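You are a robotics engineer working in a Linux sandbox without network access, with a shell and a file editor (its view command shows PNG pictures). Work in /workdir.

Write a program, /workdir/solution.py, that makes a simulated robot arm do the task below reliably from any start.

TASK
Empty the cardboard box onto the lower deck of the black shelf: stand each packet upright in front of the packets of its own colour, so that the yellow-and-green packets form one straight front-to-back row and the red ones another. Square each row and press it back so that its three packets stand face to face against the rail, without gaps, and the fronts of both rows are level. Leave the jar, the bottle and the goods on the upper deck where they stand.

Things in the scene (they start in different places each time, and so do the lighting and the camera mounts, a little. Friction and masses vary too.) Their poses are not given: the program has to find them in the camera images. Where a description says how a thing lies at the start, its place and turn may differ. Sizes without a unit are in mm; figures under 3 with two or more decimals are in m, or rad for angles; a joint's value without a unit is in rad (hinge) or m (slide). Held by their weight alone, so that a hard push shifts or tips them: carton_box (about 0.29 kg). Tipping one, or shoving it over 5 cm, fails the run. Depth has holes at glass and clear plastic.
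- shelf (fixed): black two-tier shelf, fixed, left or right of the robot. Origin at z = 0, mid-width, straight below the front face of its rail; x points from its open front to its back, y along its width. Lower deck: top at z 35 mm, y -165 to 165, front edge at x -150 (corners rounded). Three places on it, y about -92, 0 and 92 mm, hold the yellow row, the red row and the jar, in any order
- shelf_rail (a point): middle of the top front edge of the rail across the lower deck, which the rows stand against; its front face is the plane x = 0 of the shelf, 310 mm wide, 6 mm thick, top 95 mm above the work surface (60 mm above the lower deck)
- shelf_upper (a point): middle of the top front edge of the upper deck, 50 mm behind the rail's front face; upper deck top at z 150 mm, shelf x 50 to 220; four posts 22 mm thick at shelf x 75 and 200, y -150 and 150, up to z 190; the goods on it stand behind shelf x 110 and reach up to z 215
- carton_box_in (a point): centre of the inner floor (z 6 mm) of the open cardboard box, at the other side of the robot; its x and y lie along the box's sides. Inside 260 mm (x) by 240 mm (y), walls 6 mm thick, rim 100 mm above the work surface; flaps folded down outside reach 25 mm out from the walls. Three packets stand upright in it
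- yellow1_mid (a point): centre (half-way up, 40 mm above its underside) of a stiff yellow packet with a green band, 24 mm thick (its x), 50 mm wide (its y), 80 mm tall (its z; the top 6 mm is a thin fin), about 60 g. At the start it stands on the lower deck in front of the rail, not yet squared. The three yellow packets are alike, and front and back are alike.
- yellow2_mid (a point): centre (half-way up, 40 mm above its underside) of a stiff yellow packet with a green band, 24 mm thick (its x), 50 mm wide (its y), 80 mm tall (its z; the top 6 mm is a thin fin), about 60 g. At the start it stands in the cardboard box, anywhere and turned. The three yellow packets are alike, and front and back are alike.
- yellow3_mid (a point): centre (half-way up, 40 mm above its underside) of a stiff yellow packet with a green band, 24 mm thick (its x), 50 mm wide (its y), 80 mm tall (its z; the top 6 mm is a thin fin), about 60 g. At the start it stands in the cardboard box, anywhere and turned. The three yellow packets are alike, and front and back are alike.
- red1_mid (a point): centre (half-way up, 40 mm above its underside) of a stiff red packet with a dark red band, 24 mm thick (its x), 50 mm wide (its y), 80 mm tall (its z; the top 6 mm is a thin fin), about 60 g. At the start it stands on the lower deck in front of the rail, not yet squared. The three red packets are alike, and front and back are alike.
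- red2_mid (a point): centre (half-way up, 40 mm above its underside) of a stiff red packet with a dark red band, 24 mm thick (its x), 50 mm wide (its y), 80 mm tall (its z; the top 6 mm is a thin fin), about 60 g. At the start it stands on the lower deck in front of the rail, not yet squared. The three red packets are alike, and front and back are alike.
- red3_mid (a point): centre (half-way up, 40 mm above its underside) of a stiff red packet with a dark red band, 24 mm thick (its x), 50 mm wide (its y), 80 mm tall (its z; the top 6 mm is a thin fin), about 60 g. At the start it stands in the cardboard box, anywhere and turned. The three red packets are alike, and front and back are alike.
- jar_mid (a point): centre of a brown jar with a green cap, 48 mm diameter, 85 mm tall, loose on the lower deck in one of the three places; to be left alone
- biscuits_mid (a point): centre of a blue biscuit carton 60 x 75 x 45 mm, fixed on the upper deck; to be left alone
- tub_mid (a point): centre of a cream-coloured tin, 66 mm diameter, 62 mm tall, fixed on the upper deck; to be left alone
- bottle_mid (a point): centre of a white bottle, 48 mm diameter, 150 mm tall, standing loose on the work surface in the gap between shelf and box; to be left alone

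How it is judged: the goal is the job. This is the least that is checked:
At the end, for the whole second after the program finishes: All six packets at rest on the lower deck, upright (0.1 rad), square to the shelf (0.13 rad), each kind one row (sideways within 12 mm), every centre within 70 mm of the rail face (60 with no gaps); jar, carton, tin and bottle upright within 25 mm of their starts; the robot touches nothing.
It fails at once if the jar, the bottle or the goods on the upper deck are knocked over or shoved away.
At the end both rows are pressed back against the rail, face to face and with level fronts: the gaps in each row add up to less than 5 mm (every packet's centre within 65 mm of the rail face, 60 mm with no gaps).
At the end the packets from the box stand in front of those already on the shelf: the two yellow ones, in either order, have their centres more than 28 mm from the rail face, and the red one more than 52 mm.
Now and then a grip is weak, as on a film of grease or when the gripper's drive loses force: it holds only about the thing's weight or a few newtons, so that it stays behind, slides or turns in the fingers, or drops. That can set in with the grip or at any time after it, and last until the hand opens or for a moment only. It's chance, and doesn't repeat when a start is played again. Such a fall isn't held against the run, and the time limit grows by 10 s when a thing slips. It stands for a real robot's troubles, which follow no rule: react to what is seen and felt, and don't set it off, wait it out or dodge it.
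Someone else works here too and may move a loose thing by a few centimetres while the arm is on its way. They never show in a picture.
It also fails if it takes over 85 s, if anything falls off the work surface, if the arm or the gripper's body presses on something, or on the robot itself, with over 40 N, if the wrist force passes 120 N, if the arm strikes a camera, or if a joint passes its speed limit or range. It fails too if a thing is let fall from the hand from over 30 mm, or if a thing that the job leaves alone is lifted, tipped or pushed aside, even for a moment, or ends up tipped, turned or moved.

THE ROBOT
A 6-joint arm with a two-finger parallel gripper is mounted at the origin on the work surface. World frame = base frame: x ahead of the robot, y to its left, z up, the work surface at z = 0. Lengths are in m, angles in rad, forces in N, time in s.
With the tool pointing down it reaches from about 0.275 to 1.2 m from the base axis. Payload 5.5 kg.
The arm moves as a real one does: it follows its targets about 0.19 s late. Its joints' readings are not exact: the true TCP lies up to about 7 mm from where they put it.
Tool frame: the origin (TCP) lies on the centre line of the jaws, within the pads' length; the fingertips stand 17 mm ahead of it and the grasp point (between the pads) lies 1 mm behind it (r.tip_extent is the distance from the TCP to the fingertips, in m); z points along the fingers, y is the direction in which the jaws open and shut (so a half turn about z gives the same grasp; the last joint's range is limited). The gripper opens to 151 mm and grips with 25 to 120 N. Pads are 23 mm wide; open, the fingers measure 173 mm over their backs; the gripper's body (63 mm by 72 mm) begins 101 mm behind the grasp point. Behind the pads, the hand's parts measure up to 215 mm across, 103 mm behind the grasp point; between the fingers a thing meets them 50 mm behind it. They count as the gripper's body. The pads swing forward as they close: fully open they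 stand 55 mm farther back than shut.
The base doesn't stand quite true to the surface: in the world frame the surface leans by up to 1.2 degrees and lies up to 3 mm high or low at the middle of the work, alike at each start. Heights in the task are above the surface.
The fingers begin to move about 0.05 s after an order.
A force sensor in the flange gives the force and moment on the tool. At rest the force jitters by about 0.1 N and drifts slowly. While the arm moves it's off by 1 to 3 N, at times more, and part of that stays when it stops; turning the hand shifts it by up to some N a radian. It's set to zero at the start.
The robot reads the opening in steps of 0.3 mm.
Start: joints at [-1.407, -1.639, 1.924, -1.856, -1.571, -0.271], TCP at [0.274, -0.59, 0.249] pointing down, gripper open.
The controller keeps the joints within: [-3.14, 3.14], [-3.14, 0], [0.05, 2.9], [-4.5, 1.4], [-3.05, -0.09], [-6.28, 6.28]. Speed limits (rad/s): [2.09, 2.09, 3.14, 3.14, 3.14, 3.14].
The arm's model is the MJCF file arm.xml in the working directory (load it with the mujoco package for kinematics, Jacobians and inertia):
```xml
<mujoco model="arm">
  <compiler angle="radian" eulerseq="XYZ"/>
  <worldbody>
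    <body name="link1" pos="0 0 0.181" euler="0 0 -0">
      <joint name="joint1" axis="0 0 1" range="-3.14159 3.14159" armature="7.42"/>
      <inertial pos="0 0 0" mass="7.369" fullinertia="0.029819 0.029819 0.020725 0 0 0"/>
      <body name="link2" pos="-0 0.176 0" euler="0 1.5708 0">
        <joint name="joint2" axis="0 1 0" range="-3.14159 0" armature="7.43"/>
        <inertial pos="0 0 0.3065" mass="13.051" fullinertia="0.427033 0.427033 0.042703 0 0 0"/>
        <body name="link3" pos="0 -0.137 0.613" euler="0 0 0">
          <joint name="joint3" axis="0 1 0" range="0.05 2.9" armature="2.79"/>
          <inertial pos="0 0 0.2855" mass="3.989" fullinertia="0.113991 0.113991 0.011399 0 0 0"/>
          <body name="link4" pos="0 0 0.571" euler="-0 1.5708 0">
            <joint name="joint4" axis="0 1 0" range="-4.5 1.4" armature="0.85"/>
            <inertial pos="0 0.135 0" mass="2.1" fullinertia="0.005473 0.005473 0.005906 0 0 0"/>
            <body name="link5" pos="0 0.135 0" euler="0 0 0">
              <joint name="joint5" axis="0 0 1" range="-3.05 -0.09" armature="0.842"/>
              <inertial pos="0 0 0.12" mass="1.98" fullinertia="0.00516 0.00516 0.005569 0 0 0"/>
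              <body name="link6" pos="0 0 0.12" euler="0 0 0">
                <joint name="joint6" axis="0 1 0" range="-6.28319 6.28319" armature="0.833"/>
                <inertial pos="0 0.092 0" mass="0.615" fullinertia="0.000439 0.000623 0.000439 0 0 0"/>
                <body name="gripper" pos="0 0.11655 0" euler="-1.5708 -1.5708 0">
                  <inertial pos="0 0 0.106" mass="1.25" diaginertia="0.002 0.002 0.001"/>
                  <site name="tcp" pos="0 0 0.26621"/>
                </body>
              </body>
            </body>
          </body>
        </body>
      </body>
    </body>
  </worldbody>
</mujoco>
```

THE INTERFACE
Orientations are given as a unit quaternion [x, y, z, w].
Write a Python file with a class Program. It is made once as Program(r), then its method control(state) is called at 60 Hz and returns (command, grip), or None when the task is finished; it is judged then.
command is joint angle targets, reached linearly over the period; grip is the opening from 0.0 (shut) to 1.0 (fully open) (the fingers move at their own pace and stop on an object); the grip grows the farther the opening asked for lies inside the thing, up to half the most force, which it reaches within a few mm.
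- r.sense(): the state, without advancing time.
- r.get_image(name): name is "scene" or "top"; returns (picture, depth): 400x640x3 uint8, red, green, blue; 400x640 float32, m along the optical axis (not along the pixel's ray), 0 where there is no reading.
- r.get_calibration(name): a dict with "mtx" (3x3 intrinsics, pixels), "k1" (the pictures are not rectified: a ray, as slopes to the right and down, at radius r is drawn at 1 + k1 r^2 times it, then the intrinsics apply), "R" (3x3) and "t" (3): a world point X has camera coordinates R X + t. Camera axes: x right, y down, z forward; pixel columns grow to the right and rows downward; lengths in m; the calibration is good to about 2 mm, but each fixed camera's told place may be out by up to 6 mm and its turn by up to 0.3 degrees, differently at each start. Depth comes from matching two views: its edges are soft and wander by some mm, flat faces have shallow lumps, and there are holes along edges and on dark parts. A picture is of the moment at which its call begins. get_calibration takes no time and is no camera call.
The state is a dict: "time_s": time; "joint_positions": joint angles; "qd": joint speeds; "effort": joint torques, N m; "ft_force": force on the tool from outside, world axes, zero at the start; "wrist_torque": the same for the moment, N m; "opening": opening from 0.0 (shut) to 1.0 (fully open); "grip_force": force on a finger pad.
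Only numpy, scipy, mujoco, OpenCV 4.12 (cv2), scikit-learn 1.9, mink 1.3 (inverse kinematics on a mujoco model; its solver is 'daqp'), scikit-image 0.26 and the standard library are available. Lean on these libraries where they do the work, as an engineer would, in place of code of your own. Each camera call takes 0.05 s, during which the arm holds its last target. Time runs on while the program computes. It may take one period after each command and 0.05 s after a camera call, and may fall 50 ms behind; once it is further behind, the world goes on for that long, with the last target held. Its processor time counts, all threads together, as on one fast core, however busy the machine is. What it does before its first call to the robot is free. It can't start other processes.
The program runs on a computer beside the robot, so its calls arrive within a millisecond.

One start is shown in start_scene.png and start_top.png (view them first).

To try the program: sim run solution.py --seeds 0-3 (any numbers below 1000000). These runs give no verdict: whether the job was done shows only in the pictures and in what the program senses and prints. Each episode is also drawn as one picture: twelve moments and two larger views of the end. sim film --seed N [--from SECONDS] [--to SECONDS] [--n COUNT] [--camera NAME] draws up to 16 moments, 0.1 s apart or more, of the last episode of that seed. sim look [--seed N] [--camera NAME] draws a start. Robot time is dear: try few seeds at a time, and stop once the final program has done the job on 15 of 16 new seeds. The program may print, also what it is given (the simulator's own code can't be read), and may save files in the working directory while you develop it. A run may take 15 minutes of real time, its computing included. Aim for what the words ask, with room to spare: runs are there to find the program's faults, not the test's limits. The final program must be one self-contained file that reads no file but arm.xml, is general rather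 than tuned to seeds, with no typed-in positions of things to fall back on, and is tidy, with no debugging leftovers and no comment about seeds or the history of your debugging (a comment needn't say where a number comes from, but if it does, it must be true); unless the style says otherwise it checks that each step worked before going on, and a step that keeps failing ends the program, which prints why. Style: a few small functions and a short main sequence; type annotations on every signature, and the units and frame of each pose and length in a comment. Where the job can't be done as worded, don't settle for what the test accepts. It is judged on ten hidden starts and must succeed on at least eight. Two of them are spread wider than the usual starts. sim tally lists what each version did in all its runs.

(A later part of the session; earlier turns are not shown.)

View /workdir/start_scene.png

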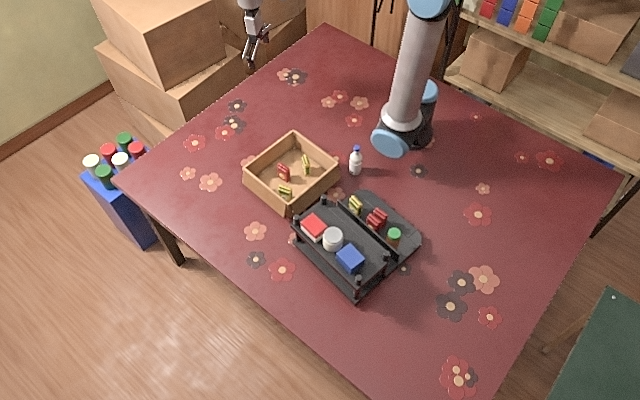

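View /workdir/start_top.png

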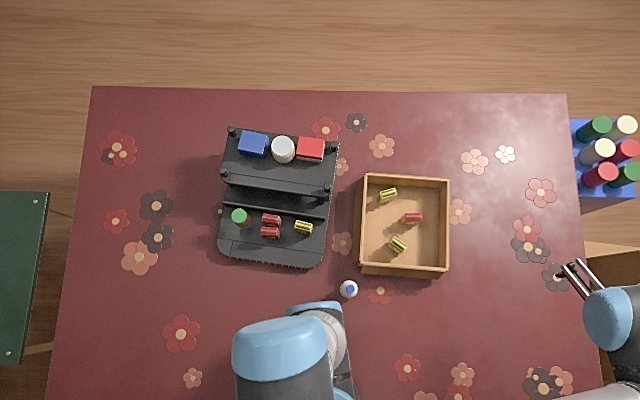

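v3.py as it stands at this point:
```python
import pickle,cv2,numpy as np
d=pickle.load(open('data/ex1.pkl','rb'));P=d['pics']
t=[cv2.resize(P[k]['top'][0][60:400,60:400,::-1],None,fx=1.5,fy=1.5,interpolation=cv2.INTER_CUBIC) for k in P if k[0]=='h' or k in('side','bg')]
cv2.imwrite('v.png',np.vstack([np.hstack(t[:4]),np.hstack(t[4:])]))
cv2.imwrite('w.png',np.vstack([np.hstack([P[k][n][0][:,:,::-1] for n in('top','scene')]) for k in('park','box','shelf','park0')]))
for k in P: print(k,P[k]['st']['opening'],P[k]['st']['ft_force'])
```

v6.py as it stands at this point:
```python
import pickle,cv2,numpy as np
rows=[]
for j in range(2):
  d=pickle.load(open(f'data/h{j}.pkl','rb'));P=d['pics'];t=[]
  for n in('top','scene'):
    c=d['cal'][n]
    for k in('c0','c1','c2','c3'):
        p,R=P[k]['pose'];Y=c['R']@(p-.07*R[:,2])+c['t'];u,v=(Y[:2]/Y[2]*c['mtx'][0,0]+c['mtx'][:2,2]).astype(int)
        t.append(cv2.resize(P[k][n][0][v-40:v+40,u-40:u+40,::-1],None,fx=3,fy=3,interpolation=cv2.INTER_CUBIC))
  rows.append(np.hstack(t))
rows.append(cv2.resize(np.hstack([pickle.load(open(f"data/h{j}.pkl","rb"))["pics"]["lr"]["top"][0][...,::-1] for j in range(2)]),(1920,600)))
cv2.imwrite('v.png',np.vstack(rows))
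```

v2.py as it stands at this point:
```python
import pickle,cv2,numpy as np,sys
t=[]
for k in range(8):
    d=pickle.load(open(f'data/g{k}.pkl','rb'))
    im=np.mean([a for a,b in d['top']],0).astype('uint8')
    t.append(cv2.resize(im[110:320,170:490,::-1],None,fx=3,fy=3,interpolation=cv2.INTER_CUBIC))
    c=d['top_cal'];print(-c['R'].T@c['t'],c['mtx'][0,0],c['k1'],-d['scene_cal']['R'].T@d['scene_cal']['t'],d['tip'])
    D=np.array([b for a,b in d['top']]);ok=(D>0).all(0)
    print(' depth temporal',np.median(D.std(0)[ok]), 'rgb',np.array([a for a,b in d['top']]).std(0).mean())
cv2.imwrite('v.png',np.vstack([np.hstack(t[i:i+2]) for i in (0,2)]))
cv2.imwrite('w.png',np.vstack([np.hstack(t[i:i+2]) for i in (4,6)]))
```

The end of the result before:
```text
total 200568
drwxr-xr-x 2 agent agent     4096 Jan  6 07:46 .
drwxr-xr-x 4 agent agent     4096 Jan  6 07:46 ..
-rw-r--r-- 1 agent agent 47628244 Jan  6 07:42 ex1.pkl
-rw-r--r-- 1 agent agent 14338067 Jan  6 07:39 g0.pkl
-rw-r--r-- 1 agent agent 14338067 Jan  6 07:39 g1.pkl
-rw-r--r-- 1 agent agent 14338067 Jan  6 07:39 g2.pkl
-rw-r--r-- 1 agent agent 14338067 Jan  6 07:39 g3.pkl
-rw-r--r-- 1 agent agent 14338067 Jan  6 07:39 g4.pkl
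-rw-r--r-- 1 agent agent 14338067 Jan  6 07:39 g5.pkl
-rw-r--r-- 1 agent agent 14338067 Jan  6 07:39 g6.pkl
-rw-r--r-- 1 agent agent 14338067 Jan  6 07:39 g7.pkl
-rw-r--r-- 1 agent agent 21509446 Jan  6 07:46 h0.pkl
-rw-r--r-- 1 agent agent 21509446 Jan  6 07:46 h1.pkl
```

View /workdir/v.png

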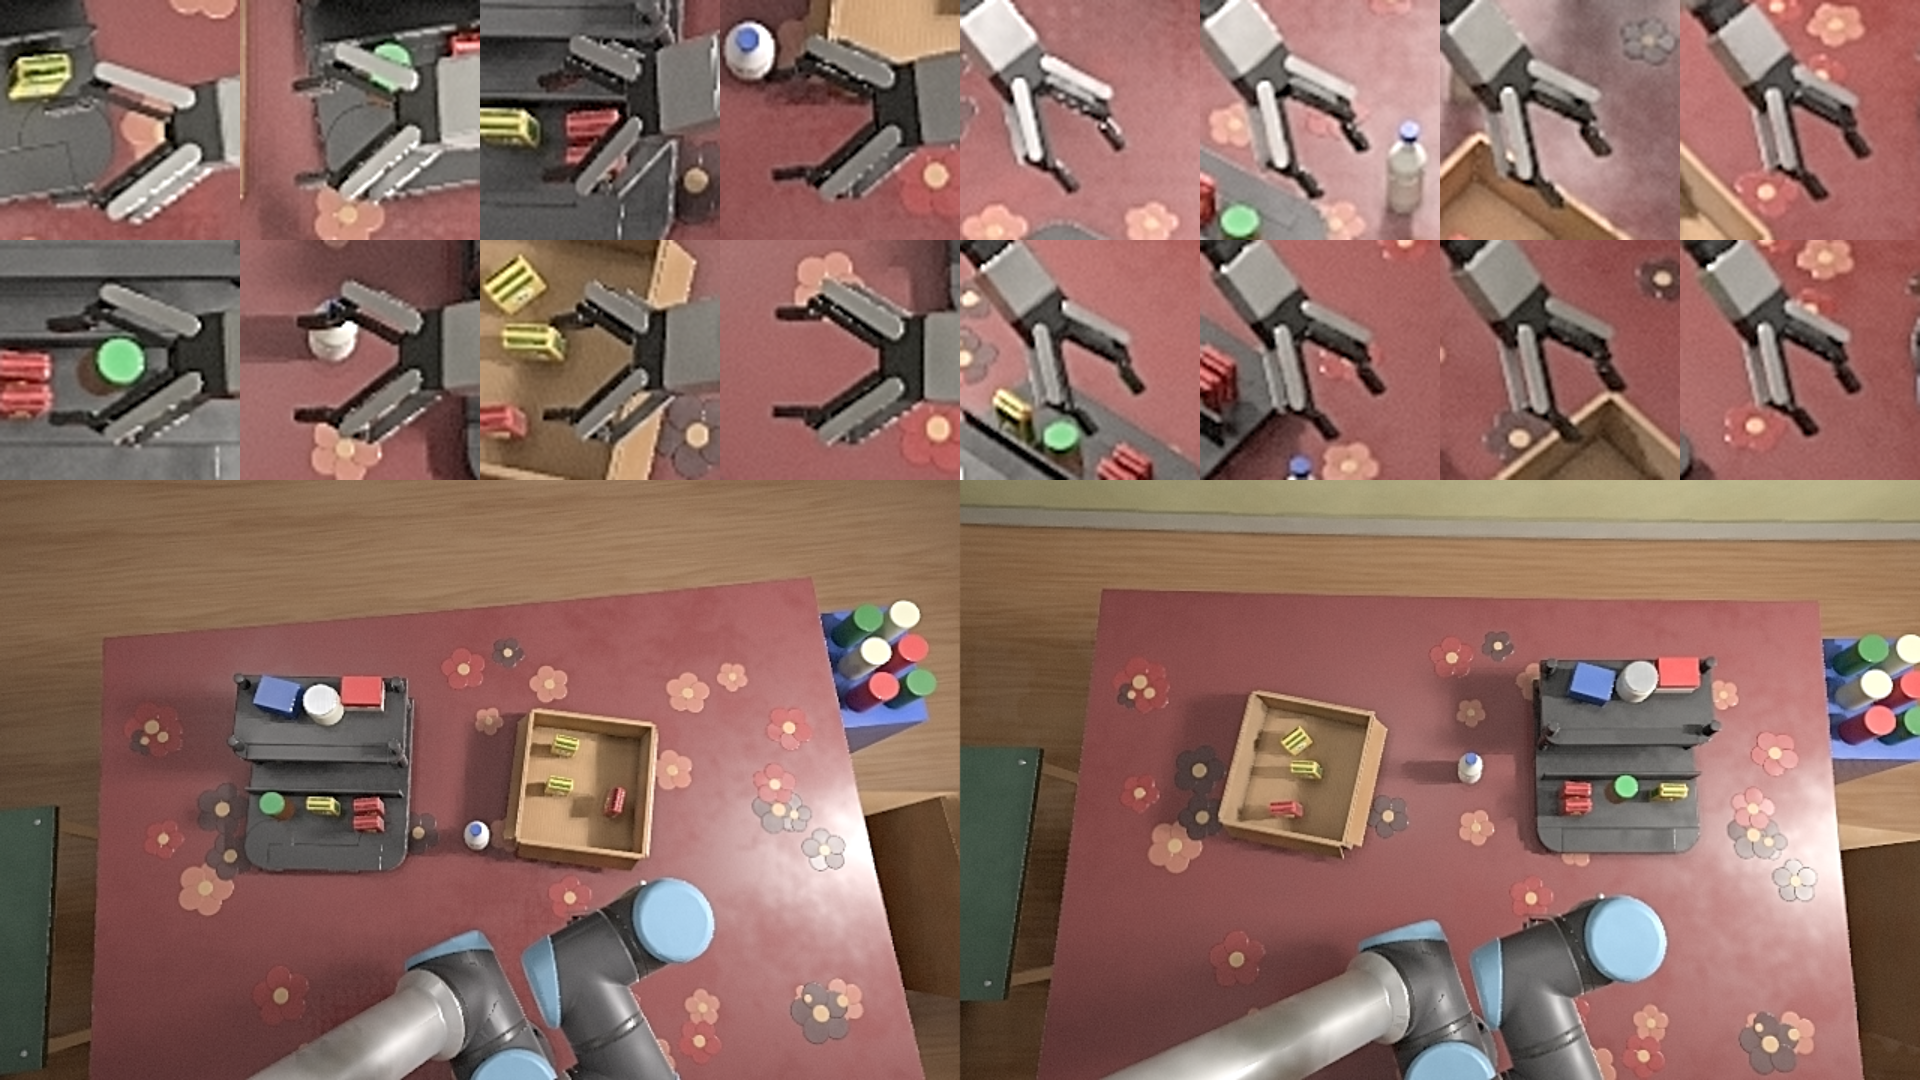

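```bash
cd /workdir; cat > hm.py <<'E'
import pickle,cv2,numpy as np,itertools,time
from scipy.spatial.transform import Rotation as Rot
from scipy.optimize import least_squares
np.set_printoptions(precision=2,suppress=True,linewidth=160)
SG=np.array(list(itertools.product((-1,1),repeat=3)))
def hand(w):
    a=np.arcsin(w/.16); link=np.array([0,np.sin(a),np.cos(a)])*.08; tip=link[2]-.063
    def bar(p,v,hx,hy,ext):
        L=np.linalg.norm(v);z=v/L;R=np.c_[[1,0,0],np.cross(z,[1,0,0]),z]
        return p+v/2+(SG*[hx,hy,L/2+ext])@R.T
    Z=np.array([0,0,1.]);A=np.array
    f=[(0,bar(A([0,w/2+.0055,tip-.038]),.038*Z,.0115,.0055,0)),
       (0,bar(A([0,.0115,-.107]),link,.008,.0055,.004)),
       (0,bar(A([0,.0115,-.107])+link,A([0,.0125,-.022]),.007,.006,.002))]
    f+=[(1,bar(A([x,.024,-.129]),link,.002,.0085,.007)) for x in(-.0185,.0185)]
    f+=[(k,c*[1,-1,1]) for k,c in f]
    return f+[(0,bar(-.16*Z,.042*Z,.017,.033,0)),(0,bar(-.118*Z,.014*Z,.008,.012,0)),(2,bar(-.22*Z,.06*Z,.021,.036,0))]
def proj(c,X):
    Y=X@c['R'].T+c['t'];n=Y[...,:2]/Y[...,2:];n=n*(1+c['k1']*(n**2).sum(-1,keepdims=True));return n*c['mtx'][0,0]+c['mtx'][:2,2]
def fit(c,im,bg,pose,w,H=36,S=8):
    p,R=pose;C=-c['R'].T@c['t'];parts=[(k,p+v@R.T) for k,v in hand(w)]
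    side=np.sign(R[:,0]@(C-p))*R[:,0]
    parts.sort(key=lambda kv:kv[1].mean(0)@side)
    o=np.round(proj(c,p-.075*R[:,2])).astype(int)-H
    L=np.zeros((2*H*S,2*H*S,3),'uint8')
    for k,v in parts:
        cv2.fillConvexPoly(L,cv2.convexHull(np.round(((proj(c,v)-o+.5)*S-.5)).astype('i4')),(np.eye(3)[k]*255).tolist())
    L=cv2.resize(L,(2*H,2*H),interpolation=cv2.INTER_AREA).astype('f4')/255
    L=cv2.GaussianBlur(L,(0,0),.7)
    cut=lambda a:cv2.GaussianBlur(a[o[1]:o[1]+2*H,o[0]:o[0]+2*H].astype('f4'),(0,0),.7)
    I,B=cut(im),cut(bg)
    from scipy.ndimage import shift
    def res(s,full=False):
        A=shift(L,(s[1],s[0],0),order=1,mode='nearest').reshape(-1,3);Y=(I.reshape(-1,3)-B.reshape(-1,3)*(1-A.sum(1,keepdims=True)))
        g=np.linalg.solve(A.T@A+1e-3*np.eye(3),A.T@Y);e=Y-A@g
        return (I,I-e.reshape(I.shape)) if full else e.ravel()
    s=min(itertools.product(range(-8,9,2) if H<50 else range(-16,17,4),repeat=2),key=lambda s:np.abs(res(s)).sum())
    r=least_squares(lambda d:res(s+d-1),[1.,1.],loss='soft_l1',f_scale=15,diff_step=.1,xtol=1e-2)
    s=s+r.x-1;z=(c['R']@p+c['t'])[2]
    return s,s*z/c['mtx'][0,0]*1e3,res(s,True)
if __name__=='__main__':
  T=[]
  d=pickle.load(open('data/ex1.pkl','rb'));P=d['pics'];t=[]
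  for k in('h0.6','h0.33','h0','side'):
    s,mm,(I,M)=fit(d['cal']['top'],P[k]['top'][0],P['bg']['top'][0],P[k]['pose'],P[k]['st']['opening']*.151,110,4);print(k,mm)
    t.append(cv2.resize(np.hstack([I,M]),(480,240)))
  T.append(np.hstack(t))
  for j in range(2):
    d=pickle.load(open(f'data/h{j}.pkl','rb'));P=d['pics']
    for n in('top','scene'):
      t=[]
      for k in('c0','c1','c2','c3'):
        t0=time.time();s,mm,(I,M)=fit(d['cal'][n],P[k][n][0],P['bg'][n][0],P[k]['pose'],.0755,36 if n=='top' else 28);print(j,n,k,mm,round(time.time()-t0,2))
        t.append(cv2.resize(np.hstack([I,M]),(480,240),interpolation=cv2.INTER_CUBIC))
      T.append(np.hstack(t))
  cv2.imwrite('v.png',np.vstack(T)[...,::-1].clip(0,255))
E
python hm.py
```

View /workdir/v.png

```text
h0.6 [ 4.8 -5.4]
h0.33 [ 4.55 -5.66]
h0 [ 4.07 -5.93]
side [ 3.92 -6.28]
0 top c0 [ 6.87 15.28] 0.07
0 top c1 [ 3.47 -1.27] 0.07
0 top c2 [ 1.22 -8.96] 0.07
0 top c3 [ 0.47 -5.21] 0.07
0 scene c0 [-31.13  -5.9 ] 0.05
0 scene c1 [-26.43  -1.05] 0.05
0 scene c2 [-22.23   2.51] 0.05
0 scene c3 [6.25 8.18] 0.05
1 top c0 [8.49 1.57] 0.07
1 top c1 [ 7.82 -1.04] 0.08
1 top c2 [ 6.81 -2.6 ] 0.08
1 top c3 [ 7.52 -0.16] 0.09
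1 scene c0 [-3.72 -0.45] 0.05
1 scene c1 [-5.23 -0.94] 0.05
1 scene c2 [-6.04  0.82] 0.04
1 scene c3 [-5.04 -0.86] 0.05
[ WARN:0@4.384] global loadsave.cpp:1063 imwrite_ Unsupported depth image for selected encoder is fallbacked to CV_8U.
```

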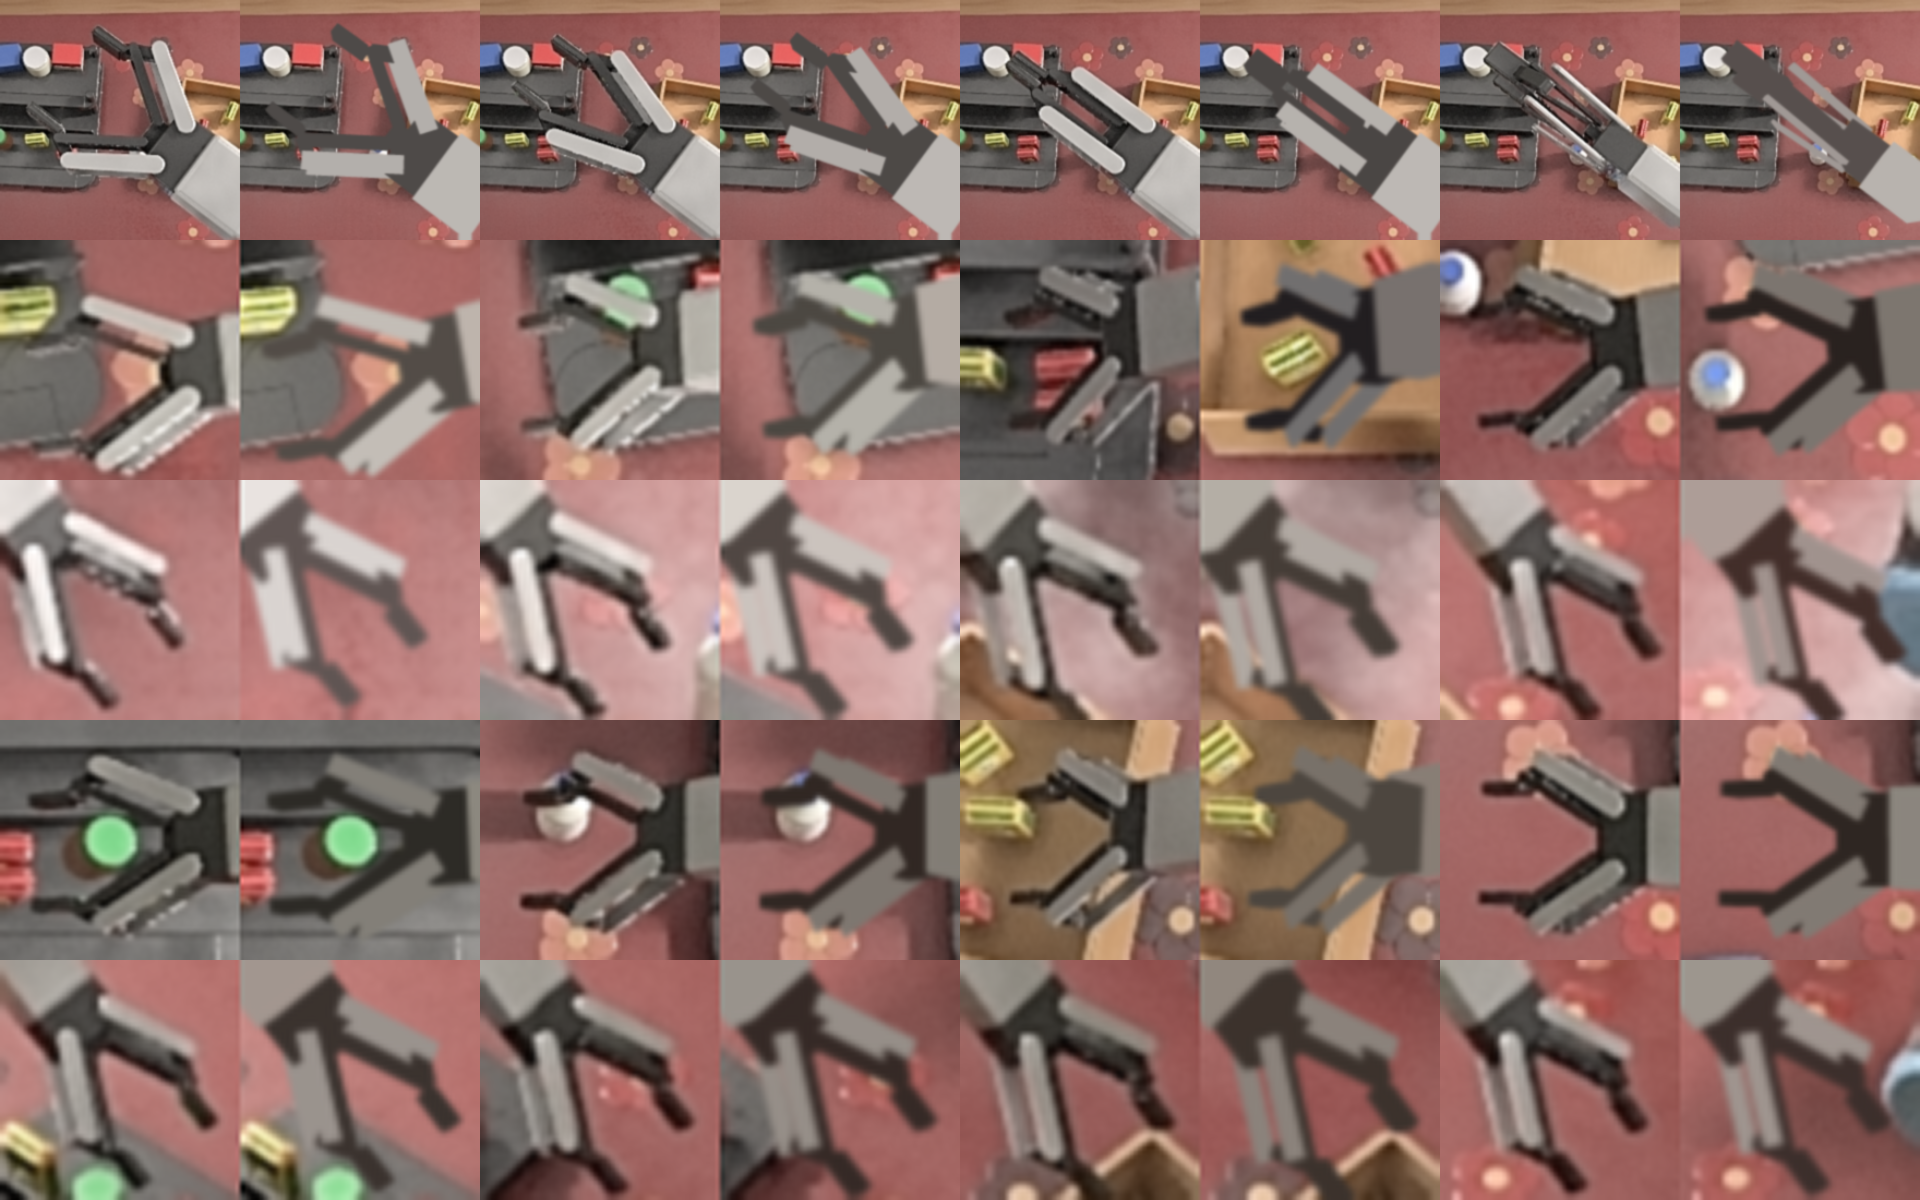

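```bash
cd /workdir; rm data/h0.pkl; cat > part1.py <<'E'
"""Move three packets from a box to a shelf and press the two rows back against its rail.

Lengths are in m, angles in rad, forces in N, times in s. Positions are in the surface frame unless
a comment names another: the robot's base frame, tilted and lifted so that z = 0 is the work surface.
The shelf frame has its origin below the rail's front face, x towards the back, y along the rail.
"""
from __future__ import annotations

import itertools
from dataclasses import dataclass, field
from typing import Any, Callable, Generator, Iterable

import cv2
import mink
import mujoco
import numpy as np
from scipy import ndimage
from scipy.interpolate import CubicSpline
from scipy.optimize import least_squares
from scipy.spatial.transform import Rotation

Array = np.ndarray
Steps = Generator[None, None, Any]  # a routine that yields once per control period

# The things, m. Heights are above the work surface.
THICK, WIDE, TALL, FIN = 0.024, 0.050, 0.080, 0.006  # a packet
BODY = np.array([THICK, WIDE, TALL - FIN]) / 2  # half sizes of a packet without its fin
DECK_Z, BOX_FLOOR_Z, RIM_Z, UPPER_Z = 0.035, 0.006, 0.100, 0.150
DECK_FRONT, SHELF_BACK, SHELF_HALF_WIDTH = -0.150, 0.220, 0.165  # shelf frame
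LANES = np.array([-0.092, 0.0, 0.092])  # shelf y of the three places
BOX_HALF = np.array([0.133, 0.123])  # box frame, to the middle of the walls
JAR_TOP, BOTTLE_TOP, ROUND_RADIUS = 0.120, 0.150, 0.024
COLOURS = {"yellow": 1, "red": -1}  # sign of each kind's excess green

SIGNS = np.array(list(itertools.product((-1, 1), repeat=3)))
X, Y, Z = np.eye(3)


class Failure(Exception):
    """The job cannot go on; the message says why."""


# ---------------------------------------------------------------- geometry

def turn(yaw: float, tilt: float = 0.0, roll: float = 0.0) -> Array:
    """Rotation matrix: yaw about z, then tilt about the new y, then roll about the new x."""
    return Rotation.from_euler("ZYX", [yaw, tilt, roll]).as_matrix()


def half_turn(angle: float) -> float:
    """The angle, give or take half turns, that lies within a quarter turn of zero."""
    return (angle + np.pi / 2) % np.pi - np.pi / 2


@dataclass
class Block:
    """A cuboid: centre (m), axes (columns) and half sizes (m). Also serves as a frame."""
    centre: Array
    axes: Array
    half: Array = field(default_factory=lambda: np.zeros(3))

    @property
    def yaw(self) -> float:
        return float(np.arctan2(-self.axes[0, 1], self.axes[1, 1]))

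    def outer(self, points: Any) -> Array:
        return self.centre + np.asarray(points) @ self.axes.T

    def inner(self, points: Array) -> Array:
        return (points - self.centre) @ self.axes

    def corners(self) -> Array:
        return self.outer(SIGNS * self.half)

    def part(self, low: Any, high: Any) -> Block:
        """The cuboid between two corners given in this block's frame."""
        return Block(self.outer(np.add(low, high) / 2), self.axes, np.abs(np.subtract(high, low)) / 2)

    def distance(self, points: Array) -> Array:
        """Distance of each point from the cuboid, negative inside."""
        excess = np.abs(self.inner(points)) - self.half
        return np.linalg.norm(np.maximum(excess, 0), axis=-1) + np.minimum(excess.max(-1), 0)


@dataclass
class Packet:
    colour: str
    body: Block  # x through its thickness, y along its width, z towards the fin

    @property
    def upright(self) -> bool:
        return self.body.axes[2, 2] > 0.95


def fingertip(opening: float) -> float:
    """How far the fingertips stand ahead of the TCP; the pads swing on 80 mm links."""
    return 0.017 - 0.080 + float(np.sqrt(0.080**2 - (opening / 2)**2))


def hand_parts(opening: float) -> list[tuple[int, Block]]:
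    """The gripper in the tool frame, as (shade, cuboid): 0 black, 1 pale links, 2 pale housing."""
    def bar(start: Any, span: Array, half_x: float, half_y: float, overhang: float = 0.0) -> Block:
        length = np.linalg.norm(span)
        axes = np.column_stack([X, np.cross(span / length, X), span / length])
        return Block(start + span / 2, axes, np.array([half_x, half_y, length / 2 + overhang]))

    parts = [(0, bar(-0.160 * Z, 0.042 * Z, 0.017, 0.032)), (0, bar(-0.118 * Z, 0.014 * Z, 0.008, 0.012)),
             (2, bar(-0.220 * Z, 0.060 * Z, 0.022, 0.036))]
    for side in (Y, -Y):
        link = side * opening / 2 + (fingertip(opening) + 0.063) * Z
        pivot = 0.0115 * side - 0.107 * Z
        parts += [(0, bar(side * (opening / 2 + 0.0055) + fingertip(opening) * Z, -0.038 * Z, 0.0115, 0.0055)),
                  (0, bar(pivot, link, 0.006, 0.005, 0.004)),
                  (0, bar(pivot + link, 0.0125 * side - 0.022 * Z, 0.007, 0.006, 0.002))]
        parts += [(1, bar(x * X + 0.024 * side - 0.129 * Z, link, 0.0015, 0.008, 0.007)) for x in (-0.019, 0.019)]
    return parts


# ---------------------------------------------------------------- cameras

@dataclass
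class View:
    """One picture with, for each pixel, its point (m; depth holes filled) and its excess green."""
    rgb: Array
    points: Array
    green: Array


class Camera:
    """A fixed camera; `frame` is its pose, in the base frame until `settle` moves it to another."""

    def __init__(self, calibration: dict[str, Any]) -> None:
        self.focal, self.middle = np.diag(calibration["mtx"])[:2], calibration["mtx"][:2, 2]
        self.k1 = calibration["k1"]
        self.frame = Block(-calibration["R"].T @ calibration["t"], calibration["R"].T)
        pixels = np.dstack(np.meshgrid(np.arange(640.0), np.arange(400.0)))
        slopes = cv2.undistortPoints(pixels.reshape(-1, 1, 2), calibration["mtx"], np.array([self.k1, 0, 0, 0]))
        self.slopes = np.dstack([slopes.reshape(400, 640, 2), np.ones((400, 640))])
        self.rays = (self.slopes @ self.frame.axes.T).astype(np.float32)
        self.depth_gain = np.ones((400, 640), np.float32)

    def project(self, points: Array) -> Array:
        local = self.frame.inner(points)
        slopes = local[..., :2] / local[..., 2:]
        return slopes * (1 + self.k1 * (slopes**2).sum(-1, keepdims=True)) * self.focal + self.middle

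    def at_height(self, mask: Array, height: float) -> Array:
        """Where the rays of the masked pixels cross the plane z = height."""
        rays = self.rays[mask]
        return self.frame.centre + rays * ((height - self.frame.centre[2]) / rays[:, 2:])

    def surface(self, depth: Array) -> tuple[Array, Array]:
        """The work surface as z = (x, y, 1) . plane, and the mask of the pixels that show it."""
        points = self.frame.centre + self.rays[::4, ::4] * depth[::4, ::4, None]
        design, height = np.dstack([points[..., :2], np.ones(points.shape[:2])]), points[..., 2]
        reach = (depth[::4, ::4] > 0) & (np.linalg.norm(points[..., :2], axis=-1) < 0.95)
        plane = np.zeros(3)
        for band in (0.03, 0.015, 0.01, 0.008):
            on = reach & (np.abs(height - design @ plane) < band)
            plane = np.linalg.lstsq(design[on], height[on], rcond=None)[0]
        mask = np.zeros(depth.shape, bool)
        mask[::4, ::4] = on
        return plane, mask

    def settle(self, frame: Block, depth: Array) -> None:
        """Take a new pose, and scale the depth so that the work surface comes out at z = 0."""
        on = self.surface(depth)[1]
        self.frame, self.rays = frame, (self.slopes @ frame.axes.T).astype(np.float32)
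        gain = -frame.centre[2] / self.rays[on][:, 2] / depth[on]
        self.depth_gain = (self.slopes @ np.linalg.lstsq(self.slopes[on], gain, rcond=None)[0]).astype(np.float32)

    def view(self, picture: Array, depth: Array) -> View:
        for _ in range(3):
            depth = np.where(depth > 0, depth, cv2.dilate(depth, np.ones((3, 3))))
        depth = cv2.medianBlur(depth, 3) * self.depth_gain
        rgb = picture.astype(np.float32)
        points = self.frame.centre.astype(np.float32) + self.rays * depth[..., None]
        return View(rgb, points, rgb @ np.float32([-1, 2, -1]))


def window(pixels: Array, margin: int) -> tuple[tuple[slice, slice], Array]:
    """The part of a picture around some pixels, and the (column, row) of each pixel in it."""
    low = np.maximum(pixels.min(0).astype(int) - margin, 0)
    high = np.minimum(pixels.max(0).astype(int) + margin + 1, (640, 400))
    grid = np.dstack(np.meshgrid(np.arange(low[0], high[0]), np.arange(low[1], high[1])))
    return (slice(low[1], high[1]), slice(low[0], high[0])), grid


def coverage(pixels: Array, grid: Array, softness: float = 0.6) -> Array:
    """How far (0 to 1) the convex hull of some pixels covers each pixel of the grid."""
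    hull = pixels[cv2.convexHull(pixels.astype(np.float32), returnPoints=False)[:, 0]]
    edges = np.roll(hull, -1, 0) - hull
    inward = edges[:, ::-1] * (-1, 1) / np.linalg.norm(edges, axis=1, keepdims=True)
    depth = (inward @ grid.reshape(-1, 2).T - (inward * hull).sum(1, keepdims=True)).min(0)
    return (0.5 + 0.5 * np.tanh(depth / (2 * softness))).reshape(grid.shape[:2])


def blobs(mask: Array, least: int, slivers: int = 3) -> list[Array]:
    """The mask's connected parts of at least `least` pixels, largest first, without thin slivers."""
    opened = cv2.morphologyEx(mask.astype(np.uint8), cv2.MORPH_OPEN, np.ones((slivers, slivers)))
    _, labels, stats, _ = cv2.connectedComponentsWithStats(opened)
    areas = stats[1:, cv2.CC_STAT_AREA]
    return [labels == i + 1 for i in np.argsort(-areas) if areas[i] >= least]


def rectangle(points: Array) -> tuple[Array, float]:
    """Centre (x, y) and direction of the longer side of the least rectangle around some points."""
    centre, size, angle = cv2.minAreaRect(points[:, :2].astype(np.float32))
    return np.array(centre), half_turn(np.radians(angle + 90 * (size[1] > size[0])))


def spot_hand(camera: Camera, picture: Array, background: Array, tool: Block, opening: float) -> Array:
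    """Pixel of the TCP: where a drawing of the hand over the background best matches the picture."""
    parts = [(shade, tool.outer(part.corners())) for shade, part in hand_parts(opening)]
    facing = np.sign(tool.inner(camera.frame.centre)[0]) * tool.axes[:, 0]
    area, grid = window(camera.project(tool.outer([-0.075 * Z])), 38)
    layers = np.zeros((*grid.shape[:2], 3))
    for shade, corners in sorted(parts, key=lambda part: part[1].mean(0) @ facing):
        layers += coverage(camera.project(corners), grid, 0.35)[..., None] * (np.eye(3)[shade] - layers)
    seen, behind = (cv2.GaussianBlur(image[area].astype(float), (0, 0), 0.6).reshape(-1, 3)
                    for image in (picture, background))

    def misfit(shift: Any) -> Array:
        cover = ndimage.shift(layers, (shift[1], shift[0], 0), order=1, mode="nearest").reshape(-1, 3)
        hand = seen - behind * (1 - cover.sum(1, keepdims=True))
        return (hand - cover @ np.linalg.solve(cover.T @ cover + 1e-3 * np.eye(3), cover.T @ hand)).ravel()

    guess = min(itertools.product(np.arange(-7.5, 8, 2.5), repeat=2), key=lambda s: np.abs(misfit(s)).sum())
    return camera.project(tool.centre) + least_squares(misfit, guess, loss="soft_l1", f_scale=15, ftol=1e-4).x


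def match_hand(camera: Camera, tcps: Array, pixels: Array) -> Block:
    """The camera pose, shifted and turned about the vertical, that draws the TCPs at these pixels."""
    def moved(change: Array) -> Block:
        return Block(camera.frame.centre + change[:3], turn(change[3]) @ camera.frame.axes)

    def misfit(change: Array) -> Array:
        drawn = camera.project(camera.frame.outer(moved(change).inner(tcps)))
        return np.r_[(drawn - pixels).ravel() / 0.3, change / (0.01, 0.01, 0.005, 0.007)]

    fit = least_squares(misfit, np.zeros(4), x_scale=0.01)
    if np.abs(fit.fun).max() > 5:
        raise Failure("the hand is not where the top camera should see it")
    return moved(fit.x)


# ---------------------------------------------------------------- finding the things

def find_shelf(camera: Camera, view: View) -> Block:
    """The shelf frame, from the outline of its two decks against the table."""
    height = view.points[..., 2]
    grey = np.ptp(view.rgb, axis=-1) < 22
    decks = [blobs(grey & (np.abs(height - z) < 0.012), 1500, 5) for z in (DECK_Z, UPPER_Z)]
    if not all(decks):
        raise Failure("the shelf was not found")
    lower, upper = camera.at_height(decks[0][0], DECK_Z), camera.at_height(decks[1][0], UPPER_Z)
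    middle, yaw = rectangle(np.vstack([lower, upper]))
    back = upper.mean(0) - lower.mean(0)
    yaw += np.pi / 2 * np.round((np.arctan2(back[1], back[0]) - yaw) / (np.pi / 2))
    guess = np.r_[middle - turn(yaw)[:2, 0] * (DECK_FRONT + SHELF_BACK) / 2, yaw]

    def outlines(pose: Array) -> list[Array]:
        shelf = Block(np.r_[pose[:2], 0], turn(pose[2]))
        slabs = (shelf.part((front, -SHELF_HALF_WIDTH, z - 0.008), (SHELF_BACK, SHELF_HALF_WIDTH, z))
                 for front, z in ((DECK_FRONT, DECK_Z), (0.050, UPPER_Z)))
        return [camera.project(slab.corners()) for slab in slabs]

    area, grid = window(np.vstack(outlines(guess)), 6)
    table = (view.green < -0.06 * view.rgb.sum(-1))[area]
    fit = least_squares(lambda pose: (np.max([coverage(o, grid) for o in outlines(pose)], 0) + table - 1).ravel(),
                        guess, x_scale=(0.003, 0.003, 0.02), ftol=1e-4)
    return Block(np.r_[fit.x[:2], 0], turn(fit.x[2]))


def find_box(camera: Camera, view: View) -> Block:
    """The box frame, on the work surface, from the cardboard-coloured rim."""
    red, green, blue = np.moveaxis(view.rgb, -1, 0)
    card = (red > 1.08 * green) & (green > 1.1 * blue) & (np.abs(view.green) < 0.07 * (red + green + blue))
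    near = np.linalg.norm(view.points[..., :2], axis=-1) < 1.1
    walls = blobs(card & near & (view.points[..., 2] > -0.02) & (view.points[..., 2] < RIM_Z + 0.02), 3000, 1)
    if not walls:
        raise Failure("the box was not found")
    rim = camera.at_height(walls[0] & (view.points[..., 2] > RIM_Z - 0.012), RIM_Z)
    middle, yaw = rectangle(rim)

    def misfit(pose: Array) -> Array:
        return (np.abs((rim[:, :2] - pose[:2]) @ turn(pose[2])[:2, :2]) - BOX_HALF).max(1)

    fits = [least_squares(misfit, np.r_[middle, yaw + extra], loss="soft_l1", f_scale=0.004) for extra in (0, np.pi / 2)]
    pose = min(fits, key=lambda fit: fit.cost).x
    return Block(np.r_[pose[:2], 0], turn(pose[2]))


def find_capped(camera: Camera, view: View, channel: int, top: float) -> Block | None:
    """The jar (green cap, channel 1) or the bottle (blue cap, channel 2), `top` high, as a column."""
    tinted = view.rgb[..., channel] > 1.3 * view.rgb[..., 0] + 10
    tinted &= (view.rgb.argmax(-1) == channel) & (np.abs(view.points[..., 2] - top) < 0.025)
    tinted &= np.linalg.norm(view.points[..., :2], axis=-1) < 0.9
    caps = [camera.at_height(cap, top) for cap in blobs(tinted, 20)]
    caps = [cap for cap in caps if np.ptp(cap, axis=0).max() < 2.4 * ROUND_RADIUS]
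    if not caps:
        return None
    return Block(caps[0].mean(0) * (1, 1, 0.5), np.eye(3), np.array([ROUND_RADIUS, ROUND_RADIUS, top / 2]))


def floor_under(points: Array, shelf: Block, box: Block) -> Array:
    """Height of what a thing at each point rests on: the lower deck, the box's floor or the table."""
    x, y, _ = np.moveaxis(shelf.inner(points), -1, 0)
    on_deck = (x > DECK_FRONT) & (x < SHELF_BACK) & (np.abs(y) < SHELF_HALF_WIDTH)
    return DECK_Z * on_deck + BOX_FLOOR_Z * (np.abs(box.inner(points)[..., :2]) < BOX_HALF).all(-1)


def resting(pose: Array, floor: float) -> Block:
    """A packet's body at (x, y, yaw, tilt, roll), touching the floor."""
    axes = turn(*pose[2:])
    return Block(np.r_[pose[:2], floor + np.abs(axes[2]) @ BODY], axes, BODY)


def fit_standing(camera: Camera, tint: Array, guesses: Array, floor: float) -> list[Block]:
    """Refine the (x, y, yaw) of neighbouring upright packets: bright tops over dimmer sides."""
    def bodies(poses: Array) -> list[Block]:
        return [resting(np.r_[pose, 0, 0], floor) for pose in poses.reshape(-1, 3)]

    area, grid = window(camera.project(np.vstack([body.corners() for body in bodies(guesses)])), 4)
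    seen = tint[area].ravel() / np.percentile(tint[area], 90)

    def misfit(poses: Array) -> Array:
        corners = [camera.project(body.corners()) for body in bodies(poses)]
        tops = np.minimum(sum(coverage(c[1::2], grid) for c in corners), 1).ravel()
        whole = np.minimum(sum(coverage(c, grid) for c in corners), 1).ravel()
        shapes = np.column_stack([tops, whole])
        drift = (poses.reshape(-1, 3) - guesses) / (0.02, 0.02, 0.5)
        return np.r_[shapes @ np.linalg.lstsq(shapes, seen, rcond=None)[0] - seen, drift.ravel()]

    scale = np.tile((0.003, 0.003, 0.1), len(guesses))
    return bodies(least_squares(misfit, guesses.ravel(), x_scale=scale, ftol=1e-3, max_nfev=12).x)


def find_packets(camera: Camera, view: View, colour: str, shelf: Block, box: Block) -> list[Packet]:
    """The packets of one colour: first those that stand, then any that have fallen."""
    red, green, _ = np.moveaxis(view.rgb, -1, 0)
    height = view.points[..., 2]
    tint = np.maximum(COLOURS[colour] * view.green, 0) * (height > 0.012) * (height < 0.135) * (red > 0.75 * green)
    coloured = tint > (0.07 if colour == "yellow" else 0.12) * view.rgb.sum(-1) + 5
    coloured[coloured] = np.linalg.norm(view.points[coloured][:, :2], axis=1) < 0.9
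    floor = np.zeros_like(height)
    floor[coloured] = floor_under(view.points[coloured], shelf, box)
    found: list[Block] = []
    for blob in blobs(coloured & (height - floor > 0.060), 60):
        level = float(np.median(floor[blob]))
        tops = camera.at_height(blob, level + 2 * BODY[2])
        count = int(np.clip(np.round(blob.sum() / 165), 1, 3))
        slices = np.array_split(tops[np.argsort(shelf.inner(tops)[:, 0])], count)
        guesses = []
        for piece in slices:
            across = np.linalg.eigh(np.cov(piece[:, :2].T))[1][:, 0]
            guesses.append(np.r_[piece.mean(0)[:2], np.arctan2(across[1], across[0])])
        found += fit_standing(camera, tint, np.array(guesses), level)
        print(colour, blob.sum(), end='; ')
    return [Packet(colour, body) for body in found]
E
cat > tp.py <<'E'
import pickle,time,sys
from part1 import *
np.set_printoptions(precision=1,suppress=True,linewidth=160)
def draw(im,cam,b,S,o,col):
    c=((cam.project(b.corners())-o+.5)*S-.5).astype(int)
    for i,j in itertools.combinations(range(8),2):
        if (SIGNS[i]!=SIGNS[j]).sum()==1 and (SIGNS[i,2]+SIGNS[j,2]>=0): cv2.line(im,c[i],c[j],col,1,cv2.LINE_AA)
T=[]
for k in range(8):
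    d=pickle.load(open(f'data/g{k}.pkl','rb'));cam=Camera(d['top_cal']);pic,dp=d['top'][0]
    t=[time.time()]
    pl=cam.surface(dp)[0];S=Block(np.array([.55,0,0])-turn(0,-pl[0],pl[1])[:,0]*.55,turn(0,-pl[0],pl[1]))
    cam.settle(Block(S.inner(cam.frame.centre),S.axes.T@cam.frame.axes),dp);t.append(time.time())
    v=cam.view(pic,dp);t.append(time.time());sh=find_shelf(cam,v);t.append(time.time());bx=find_box(cam,v);t.append(time.time())
    jar,bot=find_capped(cam,v,1,JAR_TOP),find_capped(cam,v,2,BOTTLE_TOP);t.append(time.time())
    P=find_packets(cam,v,'yellow',sh,bx)+find_packets(cam,v,'red',sh,bx);t.append(time.time())
    print('\n',k,np.diff(t)*1e3,'shelf',sh.centre*1e3,np.degrees(sh.yaw).round(1),'box',bx.centre*1e3,'jar',sh.inner(jar.centre)*1e3,'bot',bot.centre*1e3)
    for p in P:
        on=p.body.centre[2]>.06;F=sh if on else bx
        print('   ',p.colour,'shelf' if on else 'box',F.inner(p.body.centre)*1e3,np.degrees(half_turn(p.body.yaw-F.yaw)).round(1))
    o=np.array([160,90]);im=cv2.resize(pic[90:300,160:520,::-1],None,fx=2.7,fy=2.7,interpolation=cv2.INTER_CUBIC)
    for b in [sh.part((-.15,-.165,.034),(.22,.165,.035)),sh.part((0,-.155,.035),(.006,.155,.095)),sh.part((.05,-.165,.149),(.22,.165,.15)),bx.part((-.133,-.123,.099),(.133,.123,.1)),jar,bot]+[p.body for p in P]: draw(im,cam,b,2.7,o,(255,255,0))
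    T.append(im)
cv2.imwrite('v.png',np.vstack([np.hstack(T[i:i+2]) for i in (0,2)]));cv2.imwrite('w.png',np.vstack([np.hstack(T[i:i+2]) for i in (4,6)]))
E
OMP_NUM_THREADS=1 python tp.py
```

View /workdir/v.png

```text
yellow 108; yellow 92; red 107; red 105; 
 0 [ 9.1  5.  45.9 12.4 16.  47.4] shelf [596.7 260.8   0. ] -4.6 box [ 568.5 -238.6    0. ] jar [-30.9  93.3  60. ] bot [746.8 316.1  75. ]
    yellow box [-69.7 -31.2  43. ] 30.8
    yellow shelf [-28.4  -3.2  72. ] 6.6
    red shelf [-51.9 -88.9  72. ] 10.0
    red shelf [-35.8 -88.8  72. ] 20.6
yellow 70; yellow 61; red 66; 
 1 [ 6.6  3.4 39.3 19.7 16.7 36. ] shelf [ 620.5 -165.8    0. ] 7.4 box [590.3 207.2   0. ] jar [-31.1  88.9  60. ] bot [358.5   9.3  75. ]
    yellow box [68.  61.7 43. ] -55.6
    yellow shelf [-33.3 -92.   72. ] -2.0
    red box [ 13.1 -36.9  43. ] -53.6
yellow 92; yellow 82; yellow 76; red 181; red 92; 
 2 [ 6.9  3.7 37.  12.9 16.2 46.8] shelf [ 554.6 -343.8    0. ] 1.0 box [551.7 304.4   0. ] jar [-26.5   5.1  60. ] bot [ 697.4 -235.1   75. ]
    yellow shelf [-31.2 -89.6  72. ] -1.5
    yellow box [63.7 33.  43. ] 50.2
    yellow box [10.5 -2.  43. ] 9.3
    red shelf [-41.7  91.5  72. ] -84.5
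    red box [-78.8  19.1  43. ] 14.9
yellow 103; yellow 86; yellow 68; red 118; red 69; 
 3 [ 6.5  3.5 41.6 14.  16.6 55.6] shelf [567.2 314.3   0. ] -6.8 box [ 535.9 -208.3    0. ] jar [-29.6  90.9  60. ] bot [721.2 353.8  75. ]
    yellow shelf [-25.2  -0.6  72. ] -1.2
    yellow box [-2.8 45.  43. ] -1.5
    yellow box [83.9 42.1 43. ] -6.4
    red shelf [-48.8 -89.8  72. ] 17.8
    red shelf [-31.  -89.8  72. ] 25.9
yellow 101; yellow 92; yellow 78; red 218; red 63; 
 4 [ 6.9  3.6 42.6 13.  17.1 52.1] shelf [551.4 220.5   0. ] -7.1 box [ 506.8 -256.2    0. ] jar [-26.6 -86.7  60. ] bot [410.9  15.9  75. ]
    yellow box [  5.8 -22.4  43. ] 87.7
    yellow shelf [-25.9  89.5  72. ] -1.0
    yellow box [-69.4  27.6  43. ] 30.9
    red shelf [-35.4   7.7  72. ] 83.4
    red box [75.1 15.4 43. ] 30.4
yellow 97; yellow 95; yellow 81; red 116; red 89; red 78; 
 5 [ 6.9  3.5 50.7 14.  16.8 63.2] shelf [477.3 143.1   0. ] 3.8 box [ 412.6 -348.6    0. ] jar [-29.2  92.9  60. ] bot [400.8 -82.1  75. ]
    yellow box [ 2.4 16.  43. ] -9.5
    yellow shelf [-23.6  -2.7  72. ] -3.2
    yellow box [-71.4 -29.6  43. ] 3.6
    red shelf [-52.9 -91.1  72. ] 1.0
    red shelf [-38.2 -89.7  72. ] 13.4
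    red box [ 76.7 -22.5  43. ] 45.5
yellow 87; yellow 86; yellow 83; red 100; red 94; red 90; 
 6 [ 6.7  3.6 43.  12.7 16.4 58.5] shelf [ 461.3 -297.1    0. ] -5.1 box [446.2 212.9   0. ] jar [-27.1   2.7  60. ] bot [479.8   2.   75. ]
    yellow box [89.3 14.6 43. ] 1.5
    yellow shelf [-24.8 -91.   72. ] -3.4
    yellow box [-58.2 -44.6  43. ] -21.7
    red shelf [-28.4  92.7  72. ] 7.8
    red box [-0.8 53.3 43. ] -54.7
    red shelf [-55.4  88.1  72. ] -20.8
yellow 105; red 98; red 91; red 70; 
 7 [ 6.9  3.5 38.7 11.4 15.6 43.8] shelf [478.9 340.2   0. ] -2.1 box [ 510.2 -181.9    0. ] jar [-32.   91.6  60. ] bot [493.8 104.6  75. ]
    yellow shelf [-18.7   3.1  72. ] -7.4
    red shelf [-28.6 -95.1  72. ] -3.6
    red shelf [-63.9 -93.5  72. ] -1.1
    red box [54.6 57.3 43. ] 61.1
```

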